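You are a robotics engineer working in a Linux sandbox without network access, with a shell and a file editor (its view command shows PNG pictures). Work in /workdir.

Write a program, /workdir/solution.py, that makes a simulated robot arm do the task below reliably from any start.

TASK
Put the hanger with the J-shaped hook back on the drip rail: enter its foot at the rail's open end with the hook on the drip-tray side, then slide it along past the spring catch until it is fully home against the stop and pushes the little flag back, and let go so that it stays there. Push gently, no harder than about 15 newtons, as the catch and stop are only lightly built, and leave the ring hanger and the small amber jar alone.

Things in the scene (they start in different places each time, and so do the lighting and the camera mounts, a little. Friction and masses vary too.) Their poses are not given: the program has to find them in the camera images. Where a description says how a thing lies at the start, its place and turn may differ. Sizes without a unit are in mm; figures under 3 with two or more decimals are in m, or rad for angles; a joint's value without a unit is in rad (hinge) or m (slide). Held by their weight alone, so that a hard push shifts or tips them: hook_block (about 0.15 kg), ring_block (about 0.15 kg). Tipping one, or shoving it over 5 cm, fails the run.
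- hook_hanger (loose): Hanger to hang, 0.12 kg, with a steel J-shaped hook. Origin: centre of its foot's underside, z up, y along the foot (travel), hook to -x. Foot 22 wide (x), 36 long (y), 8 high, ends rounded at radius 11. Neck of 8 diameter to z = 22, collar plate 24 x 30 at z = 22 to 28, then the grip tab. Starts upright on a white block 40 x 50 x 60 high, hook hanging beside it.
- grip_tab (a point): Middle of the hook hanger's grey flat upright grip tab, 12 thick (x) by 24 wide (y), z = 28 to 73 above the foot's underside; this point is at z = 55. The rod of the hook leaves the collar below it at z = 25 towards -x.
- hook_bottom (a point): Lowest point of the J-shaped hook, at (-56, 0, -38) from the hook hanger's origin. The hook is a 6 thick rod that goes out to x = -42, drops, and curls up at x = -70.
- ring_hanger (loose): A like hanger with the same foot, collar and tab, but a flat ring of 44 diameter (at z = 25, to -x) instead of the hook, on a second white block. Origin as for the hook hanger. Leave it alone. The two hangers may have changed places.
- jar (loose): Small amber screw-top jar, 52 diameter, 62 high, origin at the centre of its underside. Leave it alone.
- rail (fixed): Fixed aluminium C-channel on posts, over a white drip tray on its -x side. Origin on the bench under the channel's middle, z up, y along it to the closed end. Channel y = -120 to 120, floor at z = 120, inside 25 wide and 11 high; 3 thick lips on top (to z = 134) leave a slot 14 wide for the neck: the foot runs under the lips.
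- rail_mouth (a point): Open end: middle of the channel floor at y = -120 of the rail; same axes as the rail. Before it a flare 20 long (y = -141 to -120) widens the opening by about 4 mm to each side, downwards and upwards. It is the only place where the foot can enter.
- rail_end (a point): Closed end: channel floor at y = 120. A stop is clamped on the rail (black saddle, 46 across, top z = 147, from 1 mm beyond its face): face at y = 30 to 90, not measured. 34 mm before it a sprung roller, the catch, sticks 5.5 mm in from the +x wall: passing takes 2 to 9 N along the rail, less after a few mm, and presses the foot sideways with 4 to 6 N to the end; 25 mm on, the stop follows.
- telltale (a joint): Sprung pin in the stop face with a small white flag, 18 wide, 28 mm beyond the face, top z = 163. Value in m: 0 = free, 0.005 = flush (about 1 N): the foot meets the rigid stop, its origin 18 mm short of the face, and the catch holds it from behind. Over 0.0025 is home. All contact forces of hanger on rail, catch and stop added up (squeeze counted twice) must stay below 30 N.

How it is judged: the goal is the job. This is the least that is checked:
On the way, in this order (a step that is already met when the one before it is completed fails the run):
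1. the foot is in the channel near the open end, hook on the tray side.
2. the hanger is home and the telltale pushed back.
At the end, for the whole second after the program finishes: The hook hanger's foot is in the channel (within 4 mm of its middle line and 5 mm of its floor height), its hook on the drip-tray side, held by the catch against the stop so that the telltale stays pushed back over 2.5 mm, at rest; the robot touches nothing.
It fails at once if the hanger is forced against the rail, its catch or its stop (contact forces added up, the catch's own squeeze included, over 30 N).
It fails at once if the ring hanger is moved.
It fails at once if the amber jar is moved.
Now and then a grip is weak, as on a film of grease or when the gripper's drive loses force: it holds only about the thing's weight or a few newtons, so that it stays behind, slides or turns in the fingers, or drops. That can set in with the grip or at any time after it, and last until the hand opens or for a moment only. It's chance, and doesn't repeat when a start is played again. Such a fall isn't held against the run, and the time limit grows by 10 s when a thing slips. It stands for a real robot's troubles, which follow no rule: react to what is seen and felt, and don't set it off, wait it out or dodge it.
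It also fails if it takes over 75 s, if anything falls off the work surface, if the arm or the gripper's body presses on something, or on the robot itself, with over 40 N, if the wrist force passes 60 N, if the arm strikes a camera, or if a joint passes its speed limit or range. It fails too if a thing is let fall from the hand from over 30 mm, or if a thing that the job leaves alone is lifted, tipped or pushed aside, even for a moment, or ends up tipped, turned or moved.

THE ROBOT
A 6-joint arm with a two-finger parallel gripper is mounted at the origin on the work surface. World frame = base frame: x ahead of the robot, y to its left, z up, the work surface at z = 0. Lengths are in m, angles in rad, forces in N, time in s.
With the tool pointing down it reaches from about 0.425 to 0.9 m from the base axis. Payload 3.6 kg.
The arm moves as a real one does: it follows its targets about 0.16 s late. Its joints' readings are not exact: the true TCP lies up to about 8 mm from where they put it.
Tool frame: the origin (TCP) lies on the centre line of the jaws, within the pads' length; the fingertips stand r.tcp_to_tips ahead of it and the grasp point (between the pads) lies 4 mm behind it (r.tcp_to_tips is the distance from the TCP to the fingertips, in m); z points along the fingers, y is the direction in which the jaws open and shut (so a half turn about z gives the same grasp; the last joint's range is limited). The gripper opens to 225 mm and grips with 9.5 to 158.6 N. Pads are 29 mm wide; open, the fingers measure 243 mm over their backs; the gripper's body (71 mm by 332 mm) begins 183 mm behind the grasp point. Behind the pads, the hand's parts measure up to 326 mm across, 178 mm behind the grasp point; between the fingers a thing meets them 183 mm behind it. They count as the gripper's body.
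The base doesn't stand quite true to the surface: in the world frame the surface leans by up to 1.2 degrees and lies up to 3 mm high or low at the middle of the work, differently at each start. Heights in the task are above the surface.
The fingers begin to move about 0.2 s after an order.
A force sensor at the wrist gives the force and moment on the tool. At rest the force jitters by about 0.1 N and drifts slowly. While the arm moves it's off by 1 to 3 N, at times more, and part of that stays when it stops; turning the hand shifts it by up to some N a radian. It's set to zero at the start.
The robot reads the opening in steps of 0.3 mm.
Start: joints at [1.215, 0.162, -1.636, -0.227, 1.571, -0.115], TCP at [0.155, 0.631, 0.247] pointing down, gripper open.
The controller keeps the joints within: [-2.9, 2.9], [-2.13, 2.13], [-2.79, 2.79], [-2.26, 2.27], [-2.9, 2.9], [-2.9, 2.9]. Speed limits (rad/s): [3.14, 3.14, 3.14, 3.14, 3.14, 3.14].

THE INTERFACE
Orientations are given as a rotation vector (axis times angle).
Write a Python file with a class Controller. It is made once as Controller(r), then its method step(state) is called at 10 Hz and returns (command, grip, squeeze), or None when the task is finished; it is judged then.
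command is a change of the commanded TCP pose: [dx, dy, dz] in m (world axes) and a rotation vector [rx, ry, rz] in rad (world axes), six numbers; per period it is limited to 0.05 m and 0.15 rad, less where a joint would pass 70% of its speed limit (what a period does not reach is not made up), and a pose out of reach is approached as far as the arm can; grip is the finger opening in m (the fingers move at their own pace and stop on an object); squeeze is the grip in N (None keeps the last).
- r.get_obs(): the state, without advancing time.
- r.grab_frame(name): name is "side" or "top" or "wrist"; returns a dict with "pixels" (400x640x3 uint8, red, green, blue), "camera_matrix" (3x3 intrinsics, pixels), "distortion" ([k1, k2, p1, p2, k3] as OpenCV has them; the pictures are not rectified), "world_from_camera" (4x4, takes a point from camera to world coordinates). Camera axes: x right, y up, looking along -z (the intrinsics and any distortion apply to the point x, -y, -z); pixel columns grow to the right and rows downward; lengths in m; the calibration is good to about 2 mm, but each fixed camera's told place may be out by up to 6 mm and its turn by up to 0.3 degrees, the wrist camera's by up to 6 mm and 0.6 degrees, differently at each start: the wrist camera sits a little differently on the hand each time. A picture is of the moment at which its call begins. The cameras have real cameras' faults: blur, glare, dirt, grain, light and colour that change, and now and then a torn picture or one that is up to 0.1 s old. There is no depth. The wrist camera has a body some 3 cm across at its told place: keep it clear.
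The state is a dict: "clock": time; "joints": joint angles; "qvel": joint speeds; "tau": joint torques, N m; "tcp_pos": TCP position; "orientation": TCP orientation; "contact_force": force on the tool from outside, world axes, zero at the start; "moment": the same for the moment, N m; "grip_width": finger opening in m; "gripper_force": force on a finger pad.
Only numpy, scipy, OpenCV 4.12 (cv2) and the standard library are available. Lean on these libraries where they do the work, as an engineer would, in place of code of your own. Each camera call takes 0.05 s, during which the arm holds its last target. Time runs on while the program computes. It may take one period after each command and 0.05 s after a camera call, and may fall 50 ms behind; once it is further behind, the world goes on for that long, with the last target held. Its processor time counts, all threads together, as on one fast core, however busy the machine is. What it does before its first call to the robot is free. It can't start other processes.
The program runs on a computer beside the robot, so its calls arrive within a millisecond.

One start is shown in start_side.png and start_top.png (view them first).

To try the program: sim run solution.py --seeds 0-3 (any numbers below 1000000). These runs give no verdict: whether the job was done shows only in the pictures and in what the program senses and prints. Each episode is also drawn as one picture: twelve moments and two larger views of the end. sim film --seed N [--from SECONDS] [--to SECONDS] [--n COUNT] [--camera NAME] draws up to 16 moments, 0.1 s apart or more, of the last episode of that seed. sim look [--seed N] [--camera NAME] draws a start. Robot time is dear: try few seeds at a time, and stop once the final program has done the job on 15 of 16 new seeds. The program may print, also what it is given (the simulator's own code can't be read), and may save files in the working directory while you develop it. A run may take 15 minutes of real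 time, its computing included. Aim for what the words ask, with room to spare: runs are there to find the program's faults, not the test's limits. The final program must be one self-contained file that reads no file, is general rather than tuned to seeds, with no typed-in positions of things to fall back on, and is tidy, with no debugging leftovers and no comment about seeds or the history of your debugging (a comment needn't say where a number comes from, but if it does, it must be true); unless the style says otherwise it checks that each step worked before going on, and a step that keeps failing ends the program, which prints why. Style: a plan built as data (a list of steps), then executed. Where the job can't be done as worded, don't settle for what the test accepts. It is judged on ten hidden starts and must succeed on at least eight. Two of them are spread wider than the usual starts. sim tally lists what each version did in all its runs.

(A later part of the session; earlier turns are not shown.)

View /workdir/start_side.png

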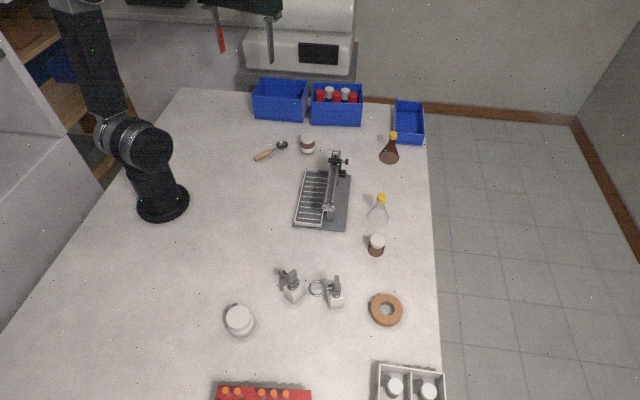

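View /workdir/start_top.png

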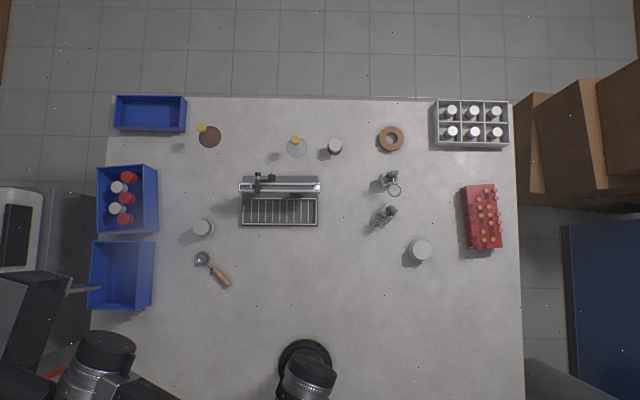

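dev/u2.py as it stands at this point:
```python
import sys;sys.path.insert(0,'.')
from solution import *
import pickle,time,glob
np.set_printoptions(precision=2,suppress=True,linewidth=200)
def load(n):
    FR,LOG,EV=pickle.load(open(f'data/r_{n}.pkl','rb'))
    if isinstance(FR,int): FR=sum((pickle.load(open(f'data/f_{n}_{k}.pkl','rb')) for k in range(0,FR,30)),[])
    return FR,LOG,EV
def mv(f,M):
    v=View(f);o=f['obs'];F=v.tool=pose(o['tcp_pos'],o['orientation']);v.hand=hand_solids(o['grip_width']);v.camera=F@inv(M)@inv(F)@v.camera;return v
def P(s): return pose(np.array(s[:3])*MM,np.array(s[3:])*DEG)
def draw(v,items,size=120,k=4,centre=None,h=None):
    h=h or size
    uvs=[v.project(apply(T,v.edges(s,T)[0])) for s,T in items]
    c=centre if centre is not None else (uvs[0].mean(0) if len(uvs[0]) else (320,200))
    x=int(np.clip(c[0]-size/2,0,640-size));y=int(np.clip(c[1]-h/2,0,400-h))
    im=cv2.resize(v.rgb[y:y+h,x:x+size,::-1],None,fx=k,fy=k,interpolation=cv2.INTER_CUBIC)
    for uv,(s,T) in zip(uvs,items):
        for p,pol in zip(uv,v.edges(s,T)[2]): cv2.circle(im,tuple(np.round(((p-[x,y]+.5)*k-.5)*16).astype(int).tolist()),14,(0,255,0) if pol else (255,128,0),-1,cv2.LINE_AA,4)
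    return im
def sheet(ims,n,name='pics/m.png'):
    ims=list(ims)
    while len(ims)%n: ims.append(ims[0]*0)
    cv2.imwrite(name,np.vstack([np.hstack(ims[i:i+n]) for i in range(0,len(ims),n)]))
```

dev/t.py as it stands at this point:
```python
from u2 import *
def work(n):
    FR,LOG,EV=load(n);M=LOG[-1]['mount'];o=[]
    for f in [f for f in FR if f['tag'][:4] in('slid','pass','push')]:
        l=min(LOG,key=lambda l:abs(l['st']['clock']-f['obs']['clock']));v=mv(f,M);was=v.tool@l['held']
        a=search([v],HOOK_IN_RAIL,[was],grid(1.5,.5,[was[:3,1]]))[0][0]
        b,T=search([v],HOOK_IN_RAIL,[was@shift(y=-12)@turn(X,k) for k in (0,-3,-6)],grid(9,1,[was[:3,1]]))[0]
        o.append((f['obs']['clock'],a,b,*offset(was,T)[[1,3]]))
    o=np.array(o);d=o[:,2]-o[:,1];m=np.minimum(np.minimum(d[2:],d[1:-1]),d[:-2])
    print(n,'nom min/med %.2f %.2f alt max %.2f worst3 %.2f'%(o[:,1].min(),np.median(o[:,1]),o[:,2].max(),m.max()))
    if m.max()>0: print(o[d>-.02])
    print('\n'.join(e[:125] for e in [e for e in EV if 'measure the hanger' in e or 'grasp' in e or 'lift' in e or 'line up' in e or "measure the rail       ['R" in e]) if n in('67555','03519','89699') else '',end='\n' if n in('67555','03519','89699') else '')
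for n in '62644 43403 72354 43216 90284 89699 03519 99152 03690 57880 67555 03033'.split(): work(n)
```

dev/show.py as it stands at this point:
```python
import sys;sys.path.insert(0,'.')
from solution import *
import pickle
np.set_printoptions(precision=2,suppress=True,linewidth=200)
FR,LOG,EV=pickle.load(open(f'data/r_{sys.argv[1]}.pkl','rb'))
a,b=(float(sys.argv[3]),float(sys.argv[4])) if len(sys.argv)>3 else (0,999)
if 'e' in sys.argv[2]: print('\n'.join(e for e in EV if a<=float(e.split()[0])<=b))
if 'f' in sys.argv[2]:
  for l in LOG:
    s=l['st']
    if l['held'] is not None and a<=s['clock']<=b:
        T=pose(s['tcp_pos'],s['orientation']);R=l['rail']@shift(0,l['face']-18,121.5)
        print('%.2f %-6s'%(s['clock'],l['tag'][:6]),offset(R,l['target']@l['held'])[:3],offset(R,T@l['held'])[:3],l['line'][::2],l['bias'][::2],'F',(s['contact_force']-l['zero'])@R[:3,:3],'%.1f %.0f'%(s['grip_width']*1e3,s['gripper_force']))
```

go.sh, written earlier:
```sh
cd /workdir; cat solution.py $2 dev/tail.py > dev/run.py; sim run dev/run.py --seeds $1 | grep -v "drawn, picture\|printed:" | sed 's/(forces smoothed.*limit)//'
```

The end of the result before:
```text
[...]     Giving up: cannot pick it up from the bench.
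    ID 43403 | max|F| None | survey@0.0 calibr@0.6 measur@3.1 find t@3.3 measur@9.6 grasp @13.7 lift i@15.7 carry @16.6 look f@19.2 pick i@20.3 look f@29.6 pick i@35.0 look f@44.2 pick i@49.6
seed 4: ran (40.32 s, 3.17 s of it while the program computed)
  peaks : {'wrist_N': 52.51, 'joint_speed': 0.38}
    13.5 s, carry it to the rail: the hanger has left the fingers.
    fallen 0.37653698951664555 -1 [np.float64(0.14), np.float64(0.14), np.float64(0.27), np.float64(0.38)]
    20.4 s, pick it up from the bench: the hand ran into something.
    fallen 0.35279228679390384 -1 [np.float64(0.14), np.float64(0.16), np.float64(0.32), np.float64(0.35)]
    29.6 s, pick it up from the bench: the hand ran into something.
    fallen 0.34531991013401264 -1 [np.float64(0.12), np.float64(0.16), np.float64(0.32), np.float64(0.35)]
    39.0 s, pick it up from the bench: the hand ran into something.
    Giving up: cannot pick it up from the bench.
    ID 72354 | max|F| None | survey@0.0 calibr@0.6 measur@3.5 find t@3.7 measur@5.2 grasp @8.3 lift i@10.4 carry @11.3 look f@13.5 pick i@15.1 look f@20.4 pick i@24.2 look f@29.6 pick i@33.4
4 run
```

```bash
cd /workdir; cat > dev/t.py <<'E'
from u2 import *
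ims=[]
for n in (81978,62644,43403,72354):
  FR,LOG,EV=load(n);ims.append([f for f in FR if f['tag'][:6]=='look f'][0]['pixels'][...,::-1])
ims+=[f['pixels'][...,::-1] for f in FR if f['tag'][:4]=='pick'][:1]
sheet(ims,2)
for l in LOG:
    s=l['st']
    if 17.5<s['clock']<20.5: print('%.1f'%s['clock'],s['tcp_pos']*1e3,s['joints'],s['contact_force'])
E
python3 dev/t.py; sim film --seed 4 --from 18.5 --to 20.3 --n 4
```

View /workdir/pics/m.png

```text
17.6 [ 530.27 -123.34  240.09] [-0.28  0.29 -1.31  0.37  1.45 -0.53] [0.41 0.77 0.42]
17.7 [ 529.36 -118.23  237.52] [-0.28  0.32 -1.27  0.41  1.46 -0.43] [0.96 1.22 0.42]
17.8 [ 528.31 -114.28  235.13] [-0.29  0.35 -1.23  0.45  1.48 -0.34] [0.9  0.83 0.61]
17.9 [ 527.25 -111.01  232.92] [-0.29  0.37 -1.2   0.48  1.49 -0.26] [0.33 1.06 0.11]
18.0 [ 526.28 -108.18  230.94] [-0.3   0.39 -1.18  0.51  1.51 -0.19] [0.68 0.42 0.15]
18.1 [ 525.42 -105.73  229.21] [-0.3   0.4  -1.16  0.53  1.52 -0.13] [1.07 0.09 0.45]
18.2 [ 524.7  -103.71  227.78] [-0.31  0.41 -1.15  0.54  1.53 -0.08] [0.3  0.05 0.29]
18.3 [ 524.16 -102.11  226.66] [-0.31  0.42 -1.14  0.55  1.54 -0.04] [ 0.41  0.47 -0.49]
18.4 [ 523.84 -100.96  225.6 ] [-0.31  0.43 -1.13  0.56  1.55 -0.01] [0.34 0.34 0.5 ]
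18.5 [ 523.5  -100.32  224.01] [-0.31  0.43 -1.13  0.57  1.55 -0.  ] [0.45 0.61 0.01]
18.6 [ 523.31 -100.16  222.83] [-0.32  0.43 -1.13  0.57  1.55  0.  ] [0.3  0.43 0.26]
18.7 [ 523.24 -100.13  222.13] [-0.32  0.44 -1.13  0.57  1.55  0.01] [0.17 0.54 0.3 ]
18.8 [ 523.21 -100.14  221.73] [-0.32  0.44 -1.13  0.57  1.55  0.01] [0.17 0.49 0.3 ]
18.9 [ 523.21 -100.16  221.52] [-0.32  0.44 -1.13  0.57  1.55  0.01] [0.11 0.59 0.57]
19.0 [ 523.18 -100.14  221.3 ] [-0.32  0.44 -1.13  0.57  1.55  0.01] [0.22 0.55 1.15]
19.1 [ 523.78 -100.35  220.14] [-0.32  0.44 -1.13  0.56  1.55  0.01] [-1.68  1.21  2.95]
19.2 [ 527.21 -101.47  212.05] [-0.32  0.44 -1.14  0.54  1.55  0.01] [-0.18  0.98  3.37]
19.3 [ 529.98 -102.37  197.18] [-0.32  0.45 -1.17  0.5   1.55  0.01] [-0.02 -0.    2.36]
19.4 [ 533.93 -103.66  178.48] [-0.32  0.47 -1.2   0.46  1.55  0.01] [-0.51  0.8   1.02]
19.5 [ 538.47 -105.14  157.19] [-0.32  0.49 -1.24  0.41  1.55  0.01] [-0.17  0.54  0.72]
19.6 [ 543.08 -106.66  135.04] [-0.32  0.51 -1.27  0.36  1.55  0.01] [ 0.56 -0.02  0.79]
19.7 [ 547.42 -108.07  113.83] [-0.32  0.53 -1.29  0.31  1.55  0.01] [-0.14  0.14 -0.84]
19.8 [ 551.09 -109.29   95.4 ] [-0.32  0.55 -1.31  0.27  1.55  0.01] [ 0.54  0.36 -0.74]
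19.9 [ 553.77 -110.16   81.53] [-0.32  0.57 -1.32  0.24  1.55  0.01] [ 1.13  0.56 -1.42]
20.0 [ 555.03 -110.59   74.45] [-0.32  0.58 -1.33  0.22  1.55  0.01] [-12.1    7.67  52.71]
20.1 [ 556.43 -111.03   74.14] [-0.32  0.58 -1.33  0.22  1.55  0.01] [-8.48  6.72 51.3 ]
20.2 [ 556.43 -111.03   74.15] [-0.32  0.58 -1.33  0.22  1.55  0.01] [-9.3   6.94 51.53]
20.3 [ 556.33 -111.01   74.16] [-0.32  0.58 -1.33  0.22  1.55  0.01] [-5.56  5.68 50.76]
20.4 [ 556.26 -110.96   74.16] [-0.32  0.58 -1.33  0.22  1.55  0.01] [-3.78  5.3  50.44]
picture: /workdir/pics/part_0_4.png
```

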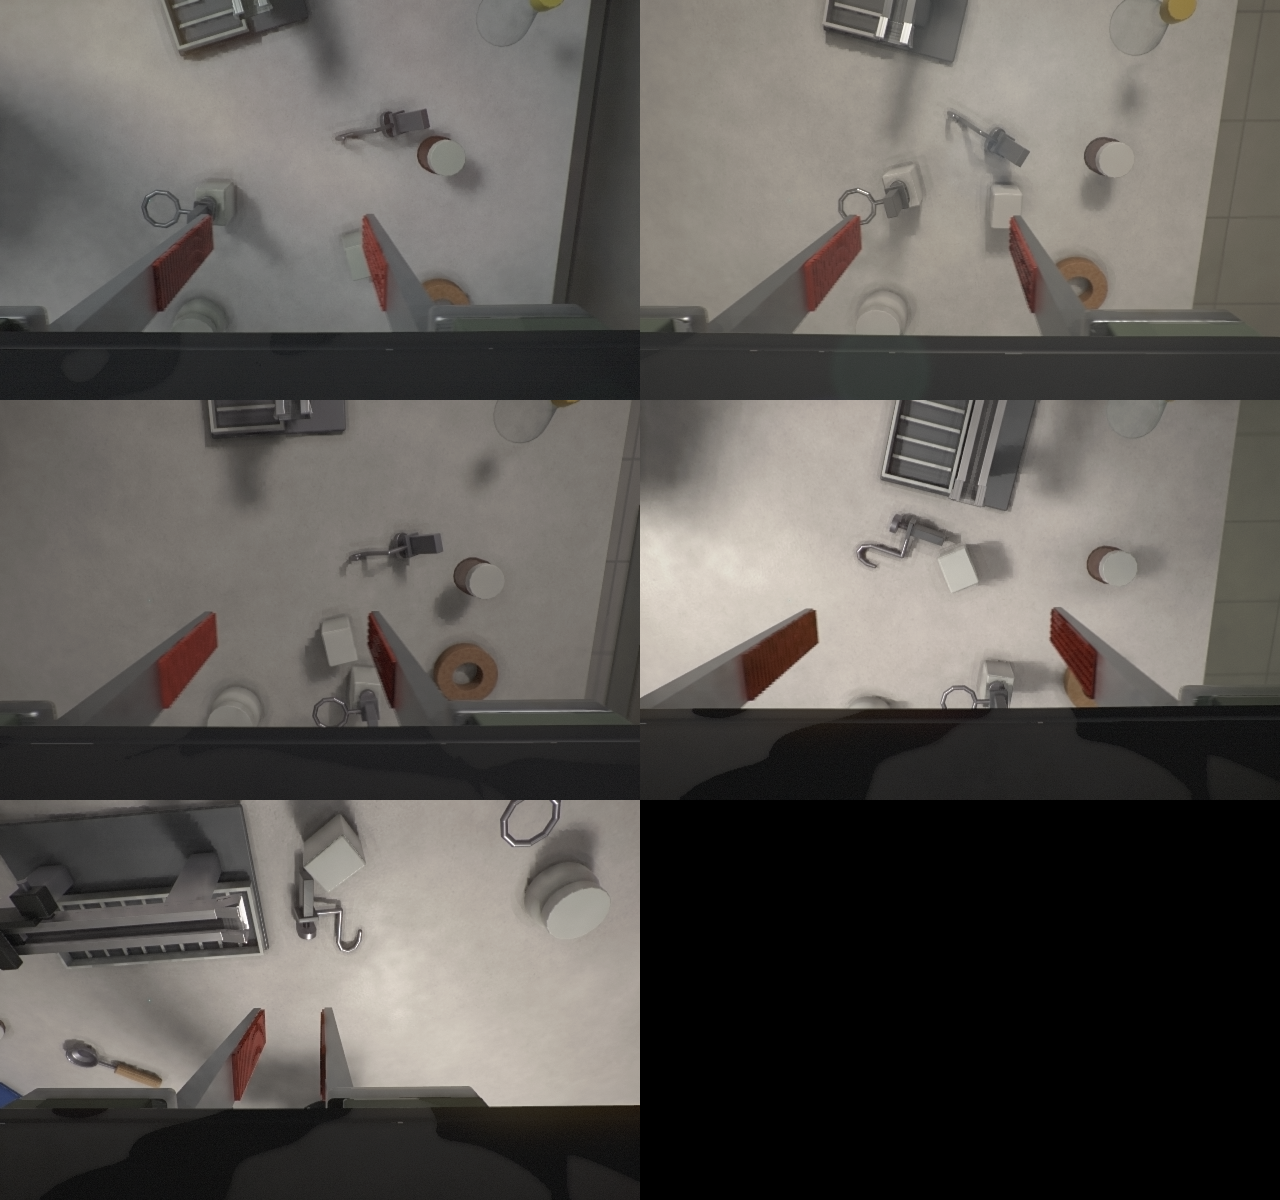

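```bash
cd /workdir; mkdir -p data/drop; for n in 81978 62644 43403 72354; do mv data/[rf]_$n* data/drop/; done; rm -f data/f_* data/r_*; (bash dev/go.sh 3; bash dev/go.sh 7;  bash dev/go.sh 14-27) | cut -c1-400 | sed 's/array//g; s/survey@0.0 calibr@... measur@... //'
```

```text
seed 3: ran (35.67 s, 2.02 s of it while the program computed)
  peaks : {'wrist_N': 8.56, 'joint_speed': 0.4}
    The hanger is home: the flag stands 5.2 mm back.
    ID 43403 | max|F| (([-5.84, -5.92, -5.12]), ([0.64, 0.52, 1.22]), ([ 0.  ,  0.  , -0.43])) | find t@3.3 measur@8.7 grasp @12.6 lift i@14.8 carry @15.7 line u@19.4 enter @20.4 slide @22.9 pass t@26.1 push i@29.8 let go@31.9 check @34.2
1 run
seed 7: ran (43.67 s, 1.47 s of it while the program computed)
  peaks : {'wrist_N': 8.35, 'joint_speed': 0.38}
    23.5 s, pass the catch: the hanger slid in the fingers.
    27.0 s, pass the catch: the hanger slid in the fingers.
    The hanger is home: the flag stands 5.0 mm back.
    ID 89699 | max|F| (([-5.72, -4.69, -1.36]), ([0.44, 0.83, 5.42]), ([ 0. ,  0. , -0.8])) | find t@3.1 measur@5.0 grasp @8.3 lift i@10.5 carry @11.3 line u@15.5 enter @16.6 slide @19.3 pass t@22.4 regras@23.5 slide @26.0 pass t@26.0 regras@27.0 slide @29.4 pass t@29.4 push i@37.9 let go@39.8 check @42.1
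1 run
seed 14: ran (34.96 s, 1.01 s of it while the program computed)
  peaks : {'wrist_N': 9.58, 'joint_speed': 0.38}
    The hanger is home: the flag stands 4.5 mm back.
    ID 78484 | max|F| (([-9.64, -5.68, -2.28]), ([0.59, 0.45, 0.82]), ([-0.27,  0.  ,  0.  ])) | find t@3.7 measur@5.3 grasp @8.0 lift i@10.1 carry @11.0 line u@14.2 enter @15.2 slide @17.7 pass t@21.6 push i@28.4 let go@31.0 check @33.3
seed 15: ran (32.81 s, 1.36 s of it while the program computed)
  peaks : {'wrist_N': 8.76, 'joint_speed': 0.3}
    The hanger is home: the flag stands 5.0 mm back.
    ID 41415 | max|F| (([-5.85, -6.29, -0.86]), ([0.35, 0.58, 1.77]), ([0., 0., 0.])) | find t@3.7 measur@7.2 grasp @9.8 lift i@11.9 carry @12.8 line u@16.1 enter @17.1 slide @19.9 pass t@23.4 push i@27.3 let go@28.9 check @31.2
seed 16: ran (30.75 s, 1.35 s of it while the program computed)
  peaks : {'wrist_N': 12.35, 'joint_speed': 0.31}
    The hanger is home: the flag stands 5.0 mm back.
    ID 63954 | max|F| (([-10.58,  -9.24,  -1.02]), ([0.5 , 0.18, 4.81]), ([-0.87,  0.  ,  0.8 ])) | find t@3.0 measur@4.7 grasp @7.9 lift i@10.1 carry @10.9 line u@14.8 enter @16.0 slide @18.8 pass t@22.4 push i@26.4 let go@26.8 check @29.1
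seed 17: ran (32.45 s, 1.65 s of it while the program computed)
  peaks : {'wrist_N': 8.51, 'joint_speed': 0.35}
    The hanger is home: the flag stands 4.8 mm back.
    ID 66818 | max|F| (([-5.73, -6.09, -0.93]), ([0.24, 0.36, 1.95]), ([0., 0., 0.])) | find t@3.9 measur@5.6 grasp @9.0 lift i@11.1 carry @12.0 line u@15.4 enter @16.4 slide @18.9 pass t@22.7 push i@26.7 let go@28.5 check @30.8
seed 18: ran (31.34 s, 1.44 s of it while the program computed)
  peaks : {'wrist_N': 8.56, 'joint_speed': 0.27}
    The hanger is home: the flag stands 5.5 mm back.
    ID 31892 | max|F| (([-5.93, -5.24, -0.62]), ([0.27, 0.26, 1.54]), ([0., 0., 0.])) | find t@3.2 measur@4.8 grasp @8.3 lift i@10.5 carry @11.3 line u@15.2 enter @16.4 slide @19.0 pass t@23.2 push i@27.0 let go@27.5 check @29.8
seed 19: ran (30.71 s, 0.91 s of it while the program computed)
  peaks : {'wrist_N': 8.85, 'joint_speed': 0.27}
    The hanger is home: the flag stands 5.3 mm back.
    ID 47385 | max|F| (([-5.61, -5.78, -0.74]), ([1.  , 0.14, 3.75]), ([0.  , 0.  , 0.65])) | find t@2.9 measur@5.1 grasp @7.8 lift i@9.9 carry @10.8 line u@15.1 enter @16.2 slide @18.9 pass t@21.9 push i@25.8 let go@26.8 check @29.1
seed 20: ran (33.09 s, 0.99 s of it while the program computed)
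  peaks : {'wrist_N': 8.69, 'joint_speed': 0.31}
    The hanger is home: the flag stands 5.0 mm back.
    ID 09091 | max|F| (([-5.46, -5.13, -1.18]), ([0.6 , 0.47, 4.82]), ([0., 0., 0.])) | find t@3.5 measur@5.8 grasp @8.5 lift i@10.6 carry @11.5 line u@15.8 enter @16.8 slide @20.2 pass t@23.5 push i@27.4 let go@29.2 check @31.5
seed 21: ran (32.57 s, 1.07 s of it while the program computed)
  peaks : {'wrist_N': 12.11, 'joint_speed': 0.35}
    The hanger is home: the flag stands 5.0 mm back.
    ID 33681 | max|F| (([ -5.71, -10.88,  -1.38]), ([6.36, 1.36, 5.8 ]), ([-0.5 ,  0.  ,  2.73])) | find t@3.4 measur@5.1 grasp @7.8 lift i@10.0 carry @10.8 line u@14.3 enter @15.4 slide @19.2 pass t@22.9 push i@26.6 let go@28.6 check @30.9
seed 22: ran (33.79 s, 1.04 s of it while the program computed)
  peaks : {'wrist_N': 9.13, 'joint_speed': 0.31}
    The hanger is home: the flag stands 5.3 mm back.
    ID 43001 | max|F| (([-5.95, -5.67, -6.24]), ([1.54, 0.47, 1.73]), ([0., 0., 0.])) | find t@3.6 measur@6.0 grasp @9.1 lift i@11.2 carry @12.1 line u@16.6 enter @17.6 slide @20.3 pass t@24.2 push i@28.1 let go@29.9 check @32.2
seed 23: ran (50.26 s, 1.76 s of it while the program computed)
  peaks : {'wrist_N': 8.8, 'joint_speed': 0.36}
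    11.2 s, lift it off the block: the hanger slid in the fingers.
    20.8 s, lift it off the block: the hanger slid in the fingers.
    The hanger is home: the flag stands 5.0 mm back.
    ID 99817 | max|F| (([-5.85, -5.9 , -0.42]), ([0.51, 0.53, 1.22]), ([0., 0., 0.])) | find t@3.7 measur@5.3 grasp @8.2 lift i@10.3 put it@11.2 find t@13.7 measur@14.9 grasp @17.7 lift i@19.9 put it@20.8 find t@23.3 measur@24.5 grasp @27.3 lift i@29.4 carry @30.3 line u@33.7 enter @34.7 slide @37.5 pass t@41.3 push i@44.9 let go@46.5 check @48.8
seed 24: ran (31.62 s, 1.12 s of it while the program computed)
  peaks : {'wrist_N': 8.59, 'joint_speed': 0.36}
    The hanger is home: the flag stands 5.2 mm back.
    ID 47720 | max|F| (([-6.13, -6.06, -0.72]), ([0.52, 0.26, 0.64]), ([0., 0., 0.])) | find t@3.6 measur@5.1 grasp @7.8 lift i@10.0 carry @10.8 line u@14.0 enter @15.1 slide @17.6 pass t@21.8 push i@25.5 let go@27.7 check @30.0
seed 25: ran (31.05 s, 1.25 s of it while the program computed)
  peaks : {'wrist_N': 8.68, 'joint_speed': 0.33}
    The hanger is home: the flag stands 4.8 mm back.
    ID 86874 | max|F| (([-5.71, -6.27, -0.75]), ([0.5 , 0.73, 1.  ]), ([0., 0., 0.])) | find t@3.3 measur@5.4 grasp @8.7 lift i@10.8 carry @11.7 line u@15.2 enter @16.3 slide @19.1 pass t@21.6 push i@25.6 let go@27.1 check @29.4
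seed 26: ran (43.16 s, 0.96 s of it while the program computed)
  peaks : {'wrist_N': 8.22, 'joint_speed': 0.32}
    25.0 s, pass the catch: the hanger slid in the fingers.
    The hanger is home: the flag stands 5.2 mm back.
    ID 24872 | max|F| (([-5.76, -6.53, -3.85]), ([0.61, 0.29, 1.88]), ([ 0. ,  0. , -0.8])) | find t@3.6 measur@5.4 grasp @8.4 lift i@10.5 carry @11.4 line u@15.6 enter @16.6 slide @19.3 pass t@23.9 regras@25.0 slide @27.5 pass t@27.5 push i@36.2 let go@39.3 check @41.6
seed 27: ran (35.08 s, 2.18 s of it while the program computed)
  peaks : {'wrist_N': 8.91, 'joint_speed': 0.3}
    The hanger is home: the flag stands 5.7 mm back.
    ID 52527 | max|F| (([-5.76, -5.82, -3.71]), ([0.58, 0.29, 1.4 ]), ([ 0.  ,  0.  , -0.83])) | find t@3.5 measur@7.0 grasp @10.6 lift i@12.8 carry @13.6 line u@18.0 enter @19.1 slide @21.9 pass t@26.4 push i@30.1 let go@31.3 check @33.6
14 run
```

```bash
cd /workdir; python3 dev/show.py 99817 e 8 31 | grep -v find | cut -c1-135; echo; python3 dev/show.py 33681 e 3 15.6| grep -v find | cut -c1-135; python3 dev/show.py 33681 f 16.3 28.7 | awk 'NR%3==0'; echo;python3 dev/show.py 63954 f 22.5 27 | awk 'NR%2==0';echo;python3 dev/show.py 78484 f 22 28.5 | awk 'NR%3==0'
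cat > dev/t.py <<'E'
from u2 import *
ims=[]
for n,ts in ((99817,(10.3,11.2,19.9,20.8)),(89699,(23.5,24.2,26.2,27)),(24872,(24.2,25,25.8,27.7))):
  FR,LOG,EV=load(n);M=LOG[-1]['mount']
  for t in ts:
    f=min(FR,key=lambda f:abs(f['obs']['clock']-t));l=min([l for l in LOG if l['held'] is not None],key=lambda l:abs(l['st']['clock']-t+.1));v=mv(f,M);ims.append(draw(v,[(HOOK,v.tool@l['held'])],150,3,(280,200),h=140))
sheet(ims,4)
E
python3 dev/t.py
```

View /workdir/pics/m.png

```text
8.2 measure the hanger     ['HOOK'] [ 620.15 -223.01   61.34   -0.44   -0.1    24.86] d=[-0.49 -0.37 -2.36  0.03 -0.28  0.76] 0.84
10.3 grasp the tab          ['HOOK'] [ -0.01  -0.09 -41.25   0.22   0.01  -0.  ] d=[-0.01 -0.16  0.85  0.22  0.01 -0.  ] 0.77
11.1 lift it off the block  ['HOOK'] [ -0.01   0.86 -40.69   0.97   0.01  -0.  ] d=[-0.    0.95  0.55  0.75  0.   -0.  ] 0.31
11.1 lift it off the block  ['HOOK'] [ -0.02   1.07 -54.44  -0.01   0.01   0.  ] d=[-0.01  0.11  0.81 -0.22  0.01  0.  ] 0.75
11.1 lift it off the block  ['HOOK'] [ -0.02   0.97 -54.88   0.02   0.01  -0.  ] d=[-0.01  2.01  7.37 -0.2   0.01 -0.  ] 0.75
11.2 lift it off the block  ['HOOK'] [ -0.01   0.93 -40.6    0.53   0.01  -0.  ] d=[ 0.    1.01  0.64  0.31  0.01 -0.  ] 0.32
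11.2 lift it off the block  ['HOOK'] [ -0.02   1.21 -54.61   0.15   0.01   0.  ] d=[-0.01  0.25  0.64 -0.07  0.01  0.  ] 0.76
11.2 lift it off the block  ['HOOK'] [ -0.02   1.11 -55.03   0.14   0.01   0.  ] d=[-0.01  2.14  7.22 -0.08  0.01  0.  ] 0.78
17.7 measure the hanger     ['HOOK'] [ 620.25 -221.9    61.44   -0.57   -0.18   24.58] d=[-0.05  0.29 -0.73 -0.11 -0.33  0.06] 0.81
19.9 grasp the tab          ['HOOK'] [ -0.01   0.07 -41.41   0.33   0.01   0.  ] d=[-0.01  0.    0.7   0.33  0.01  0.  ] 0.77
20.7 lift it off the block  ['HOOK'] [ -0.01   1.05 -40.58   0.57   0.01   0.  ] d=[-0.    0.98  0.83  0.24  0.   -0.  ] 0.30
20.7 lift it off the block  ['HOOK'] [ -0.02   1.17 -55.18   0.27   0.02   0.  ] d=[-0.01  0.02  0.23 -0.06  0.01  0.  ] 0.75
20.7 lift it off the block  ['HOOK'] [ -0.02   1.1  -55.51   0.27   0.02   0.  ] d=[-0.01  1.94  6.9  -0.06  0.01  0.  ] 0.75
20.8 lift it off the block  ['HOOK'] [ -0.01   1.13 -40.43   0.53   0.01  -0.  ] d=[-0.    1.07  0.97  0.19  0.   -0.  ] 0.30
20.8 lift it off the block  ['HOOK'] [ -0.02   1.24 -55.26   0.3    0.01   0.  ] d=[-0.01  0.09  0.14 -0.03  0.01  0.  ] 0.75
20.8 lift it off the block  ['HOOK'] [ -0.02   1.14 -55.65   0.3    0.02   0.  ] d=[-0.01  1.99  6.75 -0.03  0.01 -0.  ] 0.75
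27.3 measure the hanger     ['HOOK'] [ 620.32 -220.59   61.74   -0.49   -0.1    24.49] d=[-0.46 -0.57 -1.93 -0.01 -0.27  0.41] 0.77
29.4 grasp the tab          ['HOOK'] [ -0.01  -0.15 -41.53   0.25   0.01  -0.  ] d=[-0.01 -0.23  0.57  0.25  0.01 -0.  ] 0.77
30.3 lift it off the block  ['HOOK'] [ -0.02  -0.09 -41.26   0.22   0.01  -0.  ] d=[-0.01  0.06  0.27 -0.02  0.01  0.  ] 0.83

3.1 calibrate the wrist ca [] [ 3.53  2.16 -2.6  -0.44  0.06 -0.28] d=[-0.47 -0.84  1.4  -0.44  0.06 -0.28] 0.99
3.4 measure the rail       ['RAIL'] [518.37 172.14  -3.84  -0.61   1.57 -13.87] d=[-2.53 -2.25 -3.84 -0.78  1.48 -0.87] 0.96
3.4 measure the rail       ['STOP'] [534.72 236.93  -4.68  -0.61   1.57 -13.87] d=[0.34 0.32 0.1  0.   0.   0.  ] 0.81
7.8 measure the hanger     ['HOOK'] [ 502.9  -205.24   61.31   -0.63    1.62   11.42] d=[-0.38 -0.6  -2.61 -0.38  0.   -0.95] 0.59
10.0 grasp the tab          ['HOOK'] [  0.    -0.45 -42.25   0.62   0.     0.  ] d=[ 0.   -0.2  -0.09  0.62  0.    0.  ] 0.41
10.0 grasp the tab          ['HOOK'] [  0.    -0.54 -42.69   0.69   0.     0.  ] d=[ 0.   -0.29 -0.53  0.69  0.    0.  ] 0.42
10.0 grasp the tab          ['HOOK'] [ -0.01  -2.91 -48.08  -0.11  -0.01  -0.01] d=[-0.01  0.34  1.07 -0.11 -0.01 -0.01] 0.29
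10.8 lift it off the block  ['HOOK'] [  0.01  -1.07 -43.89   0.41   0.01  -0.  ] d=[ 0.01 -0.64 -1.63 -0.21  0.01 -0.  ] 0.67
10.8 lift it off the block  ['HOOK'] [  0.    -1.36 -45.12   0.54   0.01  -0.  ] d=[ 0.   -0.94 -2.86 -0.08  0.   -0.  ] 0.60
10.8 lift it off the block  ['HOOK'] [ -0.    -1.64 -46.25   0.6    0.    -0.  ] d=[-0.    0.77  3.02 -0.02 -0.   -0.  ] 0.60
13.1 carry it to the rail   ['HOOK'] [  0.    -0.81 -42.9    0.61   0.01  -0.  ] d=[ 0.   -0.36 -0.64 -0.01  0.   -0.  ] 0.81
14.4 line up with the mouth ['RAIL'] [519.54 172.04  -3.86  -0.57   1.53 -13.82] d=[ 1.15  0.18  0.02  0.04 -0.03  0.05] 0.98
14.4 line up with the mouth ['HOOK'] [  0.01  -0.86 -43.28   0.57   0.01  -0.  ] d=[ 0.   -0.42 -1.02 -0.05  0.01 -0.  ] 0.86
15.5 enter the channel      ['HOOK'] [  0.01  -0.87 -43.27   0.57   0.01  -0.  ] d=[ 0.   -0.43 -1.02 -0.05  0.01 -0.  ] 0.86
16.70 enter  [  -3.1  -186.96    1.93] [  -3.24 -190.22    1.55] [-3.12  0.83] [-0.04  0.33] F [ 0.04 -0.63 -0.59] 11.7 50
17.15 enter  [  -1.8  -183.11    0.87] [  -2.97 -183.21    2.32] [-2.06  0.83] [-0.01  0.07] F [ 5.86 -3.89  5.8 ] 11.7 50
17.60 enter  [  -2.21 -179.56    3.16] [  -1.68 -180.97    4.1 ] [-2.06  2.73] [0.07 0.1 ] F [ 0.07 -0.37  0.33] 11.7 50
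18.05 enter  [  -0.36 -177.54    3.22] [  -1.56 -177.66    3.05] [-1.06  2.73] [0.43 0.06] F [ 1.74 -0.65  0.3 ] 11.7 50
18.50 enter  [  -0.89 -167.81    3.32] [  -1.4  -171.67    3.11] [-1.06  2.73] [0.09 0.01] F [ 3.13 -1.21  0.35] 11.7 50
18.95 enter  [  -0.12 -162.74    3.37] [  -0.63 -164.45    2.94] [-0.5   2.73] [0.16 0.  ] F [ 0.09 -0.48  0.02] 11.7 50
19.40 slide  [  -0.49 -151.82    3.2 ] [  -0.47 -156.73    3.3 ] [-0.5   2.73] [0.03 0.  ] F [ 0.26 -1.07  0.23] 11.7 50
19.85 slide  [  -0.49 -136.82    3.21] [  -0.47 -142.22    3.3 ] [-0.5   2.73] [0.01 0.  ] F [ 0.55 -0.65 -0.05] 11.7 50
20.30 slide  [  -0.5  -121.82    3.21] [  -0.49 -127.22    3.3 ] [-0.5   2.73] [0. 0.] F [ 0.37 -0.62  0.21] 11.7 50
20.75 slide  [  -0.5  -106.82    3.21] [  -0.48 -112.22    3.3 ] [-0.5   2.73] [0. 0.] F [ 0.29 -0.72  0.07] 11.7 50
21.20 slide  [ -0.5  -91.82   3.21] [ -0.49 -97.22   3.3 ] [-0.5   2.73] [0. 0.] F [ 0.34 -0.6   0.1 ] 11.7 50
21.65 slide  [ -0.49 -76.82   3.21] [ -0.47 -82.22   3.32] [-0.5   2.73] [0. 0.] F [ 0.11 -0.55  0.2 ] 11.7 50
22.10 slide  [ -0.48 -61.82   3.21] [ -0.5  -67.23   3.29] [-0.5   2.73] [0. 0.] F [ 0.07 -0.67  0.13] 11.7 50
22.55 slide  [ -0.51 -46.82   3.2 ] [ -0.4  -52.18   3.35] [-0.5   2.73] [0. 0.] F [ 0.03 -0.84  0.12] 11.7 50
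23.00 pass t [ -0.56 -36.5    3.16] [ -0.25 -38.22   3.47] [-0.5   2.73] [0. 0.] F [-0.06 -0.25 -0.17] 11.7 50
23.45 pass t [ -0.6  -32.     3.15] [ -0.32 -33.48   3.23] [-0.5   2.73] [0. 0.] F [-3.33 -4.07  0.66] 11.7 50
23.90 pass t [ -0.53 -27.5    3.29] [ -0.24 -29.01   3.19] [-0.5   2.73] [0. 0.] F [-4.84 -3.77  0.08] 11.7 50
24.35 pass t [ -0.53 -23.     3.24] [ -0.47 -23.92   3.23] [-0.5   2.73] [-0.01  0.  ] F [-5.39 -1.83 -0.14] 11.7 50
24.80 pass t [ -0.55 -18.5    3.2 ] [ -0.33 -19.2    3.32] [-0.5   2.73] [-0.01  0.  ] F [-5.28 -1.89 -0.23] 11.7 50
25.25 pass t [ -0.59 -14.     3.19] [ -0.18 -14.7    3.4 ] [-0.5   2.73] [-0.01  0.  ] F [-5.43 -1.88 -0.14] 11.7 50
25.70 pass t [-0.75 -9.5   3.16] [ -0.08 -10.2    3.47] [-0.5   2.73] [-0.12  0.  ] F [-5.4  -1.94 -0.17] 11.7 50
26.15 pass t [-0.76 -5.    3.08] [-0.22 -5.04  3.63] [-0.5   2.73] [-0.18 -0.04] F [-5.26 -0.61 -0.01] 11.7 50
26.60 pass t [-0.86 -2.    2.97] [-0.12 -0.69  3.58] [-0.5   2.73] [-0.25 -0.15] F [-4.88 -0.46  0.04] 11.7 50
27.00 push i [-0.74 -1.5   2.93] [-0.71 -0.58  3.57] [-0.5   2.73] [-0.25 -0.2 ] F [-4.09  1.19  1.03] 11.7 50
27.45 push i [-0.5  -0.78  3.13] [-1.02 -0.31  2.85] [-0.5   2.73] [-0.14 -0.2 ] F [-4.06 -0.66 -0.13] 11.7 50
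27.90 push i [-0.39 -0.11  3.14] [-0.59  0.02  3.08] [-0.5   2.73] [ 0.02 -0.15] F [-4.95 -0.47 -1.19] 11.7 50
28.35 push i [-0.5   0.64  3.12] [-0.33  0.1   3.07] [-0.5   2.73] [ 0.02 -0.15] F [-5.03 -2.9  -0.42] 11.7 50

22.68 pass t [  0.08 -35.     0.54] [ -0.23 -36.84   0.36] [0. 0.] [0. 0.] F [-2.85 -5.25  4.81] 11.7 50
22.98 pass t [  0.05 -33.74   1.96] [ -0.03 -34.62   0.86] [0.  0.8] [0.   0.39] F [-7.94 -6.3  -1.02] 11.7 50
23.28 pass t [ -1.34 -31.59   1.8 ] [ -0.04 -32.39   1.21] [-0.87  0.8 ] [-0.2   0.45] F [-7.9  -5.66 -0.6 ] 11.7 50
23.58 pass t [ -1.36 -29.24   1.75] [ -1.07 -30.64   1.31] [-0.87  0.8 ] [-0.39  0.45] F [-4.91 -4.29 -0.28] 11.7 50
23.88 pass t [ -1.27 -26.24   1.63] [ -0.95 -27.15   1.66] [-0.87  0.8 ] [-0.39  0.43] F [-5.61 -2.79 -0.15] 11.7 50
24.18 pass t [ -1.19 -23.24   1.63] [ -1.19 -23.85   1.52] [-0.87  0.8 ] [-0.39  0.4 ] F [-5.75 -2.1  -0.23] 11.7 50
24.48 pass t [ -1.15 -20.24   1.62] [ -1.06 -20.74   1.58] [-0.87  0.8 ] [-0.36  0.39] F [-5.82 -1.83 -0.7 ] 11.7 50
24.78 pass t [ -1.19 -18.5    1.59] [ -1.04 -18.73   1.58] [-0.87  0.8 ] [-0.36  0.38] F [-5.81 -1.95 -0.4 ] 11.7 50
25.08 pass t [ -1.19 -15.5    1.57] [ -0.97 -16.04   1.6 ] [-0.87  0.8 ] [-0.36  0.35] F [-5.79 -1.76 -0.24] 11.7 50
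25.38 pass t [ -1.21 -12.5    1.56] [ -0.93 -13.07   1.58] [-0.87  0.8 ] [-0.36  0.34] F [-6.29 -1.88 -0.35] 11.7 50
25.68 pass t [-1.23 -9.5   1.52] [ -0.84 -10.07   1.63] [-0.87  0.8 ] [-0.36  0.31] F [-5.82 -1.8  -0.33] 11.7 50
25.98 pass t [-1.2  -6.5   1.46] [-1.03 -6.52  1.67] [-0.87  0.8 ] [-0.36  0.26] F [-5.43 -0.71 -0.13] 11.7 50
26.28 pass t [-1.2 -3.5  1.4] [-0.97 -3.51  1.62] [-0.87  0.8 ] [-0.36  0.2 ] F [-5.48 -1.03 -0.17] 11.7 50
26.58 push i [-1.21 -2.    1.39] [-0.81 -0.81  1.62] [-0.87  0.8 ] [-0.36  0.18] F [-5.96 -5.41  1.16] 11.7 50
26.83 push i [-1.25 -1.75  1.37] [-0.73 -0.68  1.53] [-0.87  0.8 ] [-0.36  0.16] F [-6.   -9.24  2.35] 11.7 50

22.38 pass t [  0.13 -30.5    0.53] [ -0.61 -33.51   0.22] [0. 0.] [0.03 0.  ] F [-4.28 -4.8   0.31] 11.7 50
22.82 pass t [  0.53 -27.17   0.71] [ -0.58 -29.49   0.04] [0. 0.] [0.35 0.09] F [-4.86 -3.43  0.1 ] 11.7 50
23.27 pass t [  0.88 -24.57   1.05] [ -0.74 -26.29  -0.22] [0. 0.] [0.68 0.36] F [-5.68 -2.24  0.03] 11.7 50
23.73 pass t [  1.56 -23.84   1.68] [ -1.29 -24.49  -0.63] [0. 0.] [1.25 0.89] F [-5.46 -1.71  0.52] 11.7 50
24.18 pass t [  3.06 -23.62   2.82] [ -2.4  -23.68  -1.3 ] [0. 0.] [2.47 1.86] F [-5.05 -1.05  0.24] 11.7 50
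24.62 pass t [  3.68 -22.22   2.79] [  0.   -23.53   1.36] [0. 0.] [3.58 2.44] F [-6.16 -1.99 -0.9 ] 11.7 50
25.07 pass t [  3.53 -20.     2.13] [  0.22 -21.09   1.39] [0. 0.] [3.58 1.89] F [-5.92 -1.23 -1.03] 11.7 50
25.52 pass t [  3.46 -17.91   1.56] [  0.37 -19.11   1.38] [0. 0.] [3.55 1.32] F [-6.15 -1.52 -1.77] 11.7 50
25.98 pass t [  3.25 -16.18   0.98] [  0.53 -17.29   1.39] [0. 0.] [3.39 0.74] F [-6.22 -1.54 -2.28] 11.7 50
26.43 pass t [  2.94 -14.83   0.39] [  0.61 -15.92   1.39] [0. 0.] [3.12 0.16] F [-7.7  -1.95 -2.22] 11.7 50
26.88 pass t [  2.06 -14.23  -0.14] [  0.58 -15.03   1.03] [-0.27  0.  ] [ 2.61 -0.39] F [-7.07 -0.84  0.82] 11.7 50
27.32 pass t [  1.76 -11.42  -0.02] [  0.07 -13.63   0.36] [-0.27  0.  ] [ 2.19 -0.5 ] F [-5.72 -1.48 -0.04] 11.7 50
27.77 pass t [ 1.67 -6.92  0.06] [ 0.16 -9.38  0.2 ] [-0.27  0.  ] [ 2.07 -0.5 ] F [-6.26 -1.36 -0.02] 11.7 50
28.23 pass t [ 1.6  -2.92  0.33] [ 0.11 -4.99 -0.05] [-0.27  0.  ] [ 1.97 -0.34] F [-5.73  0.14 -0.5 ] 11.7 50
```

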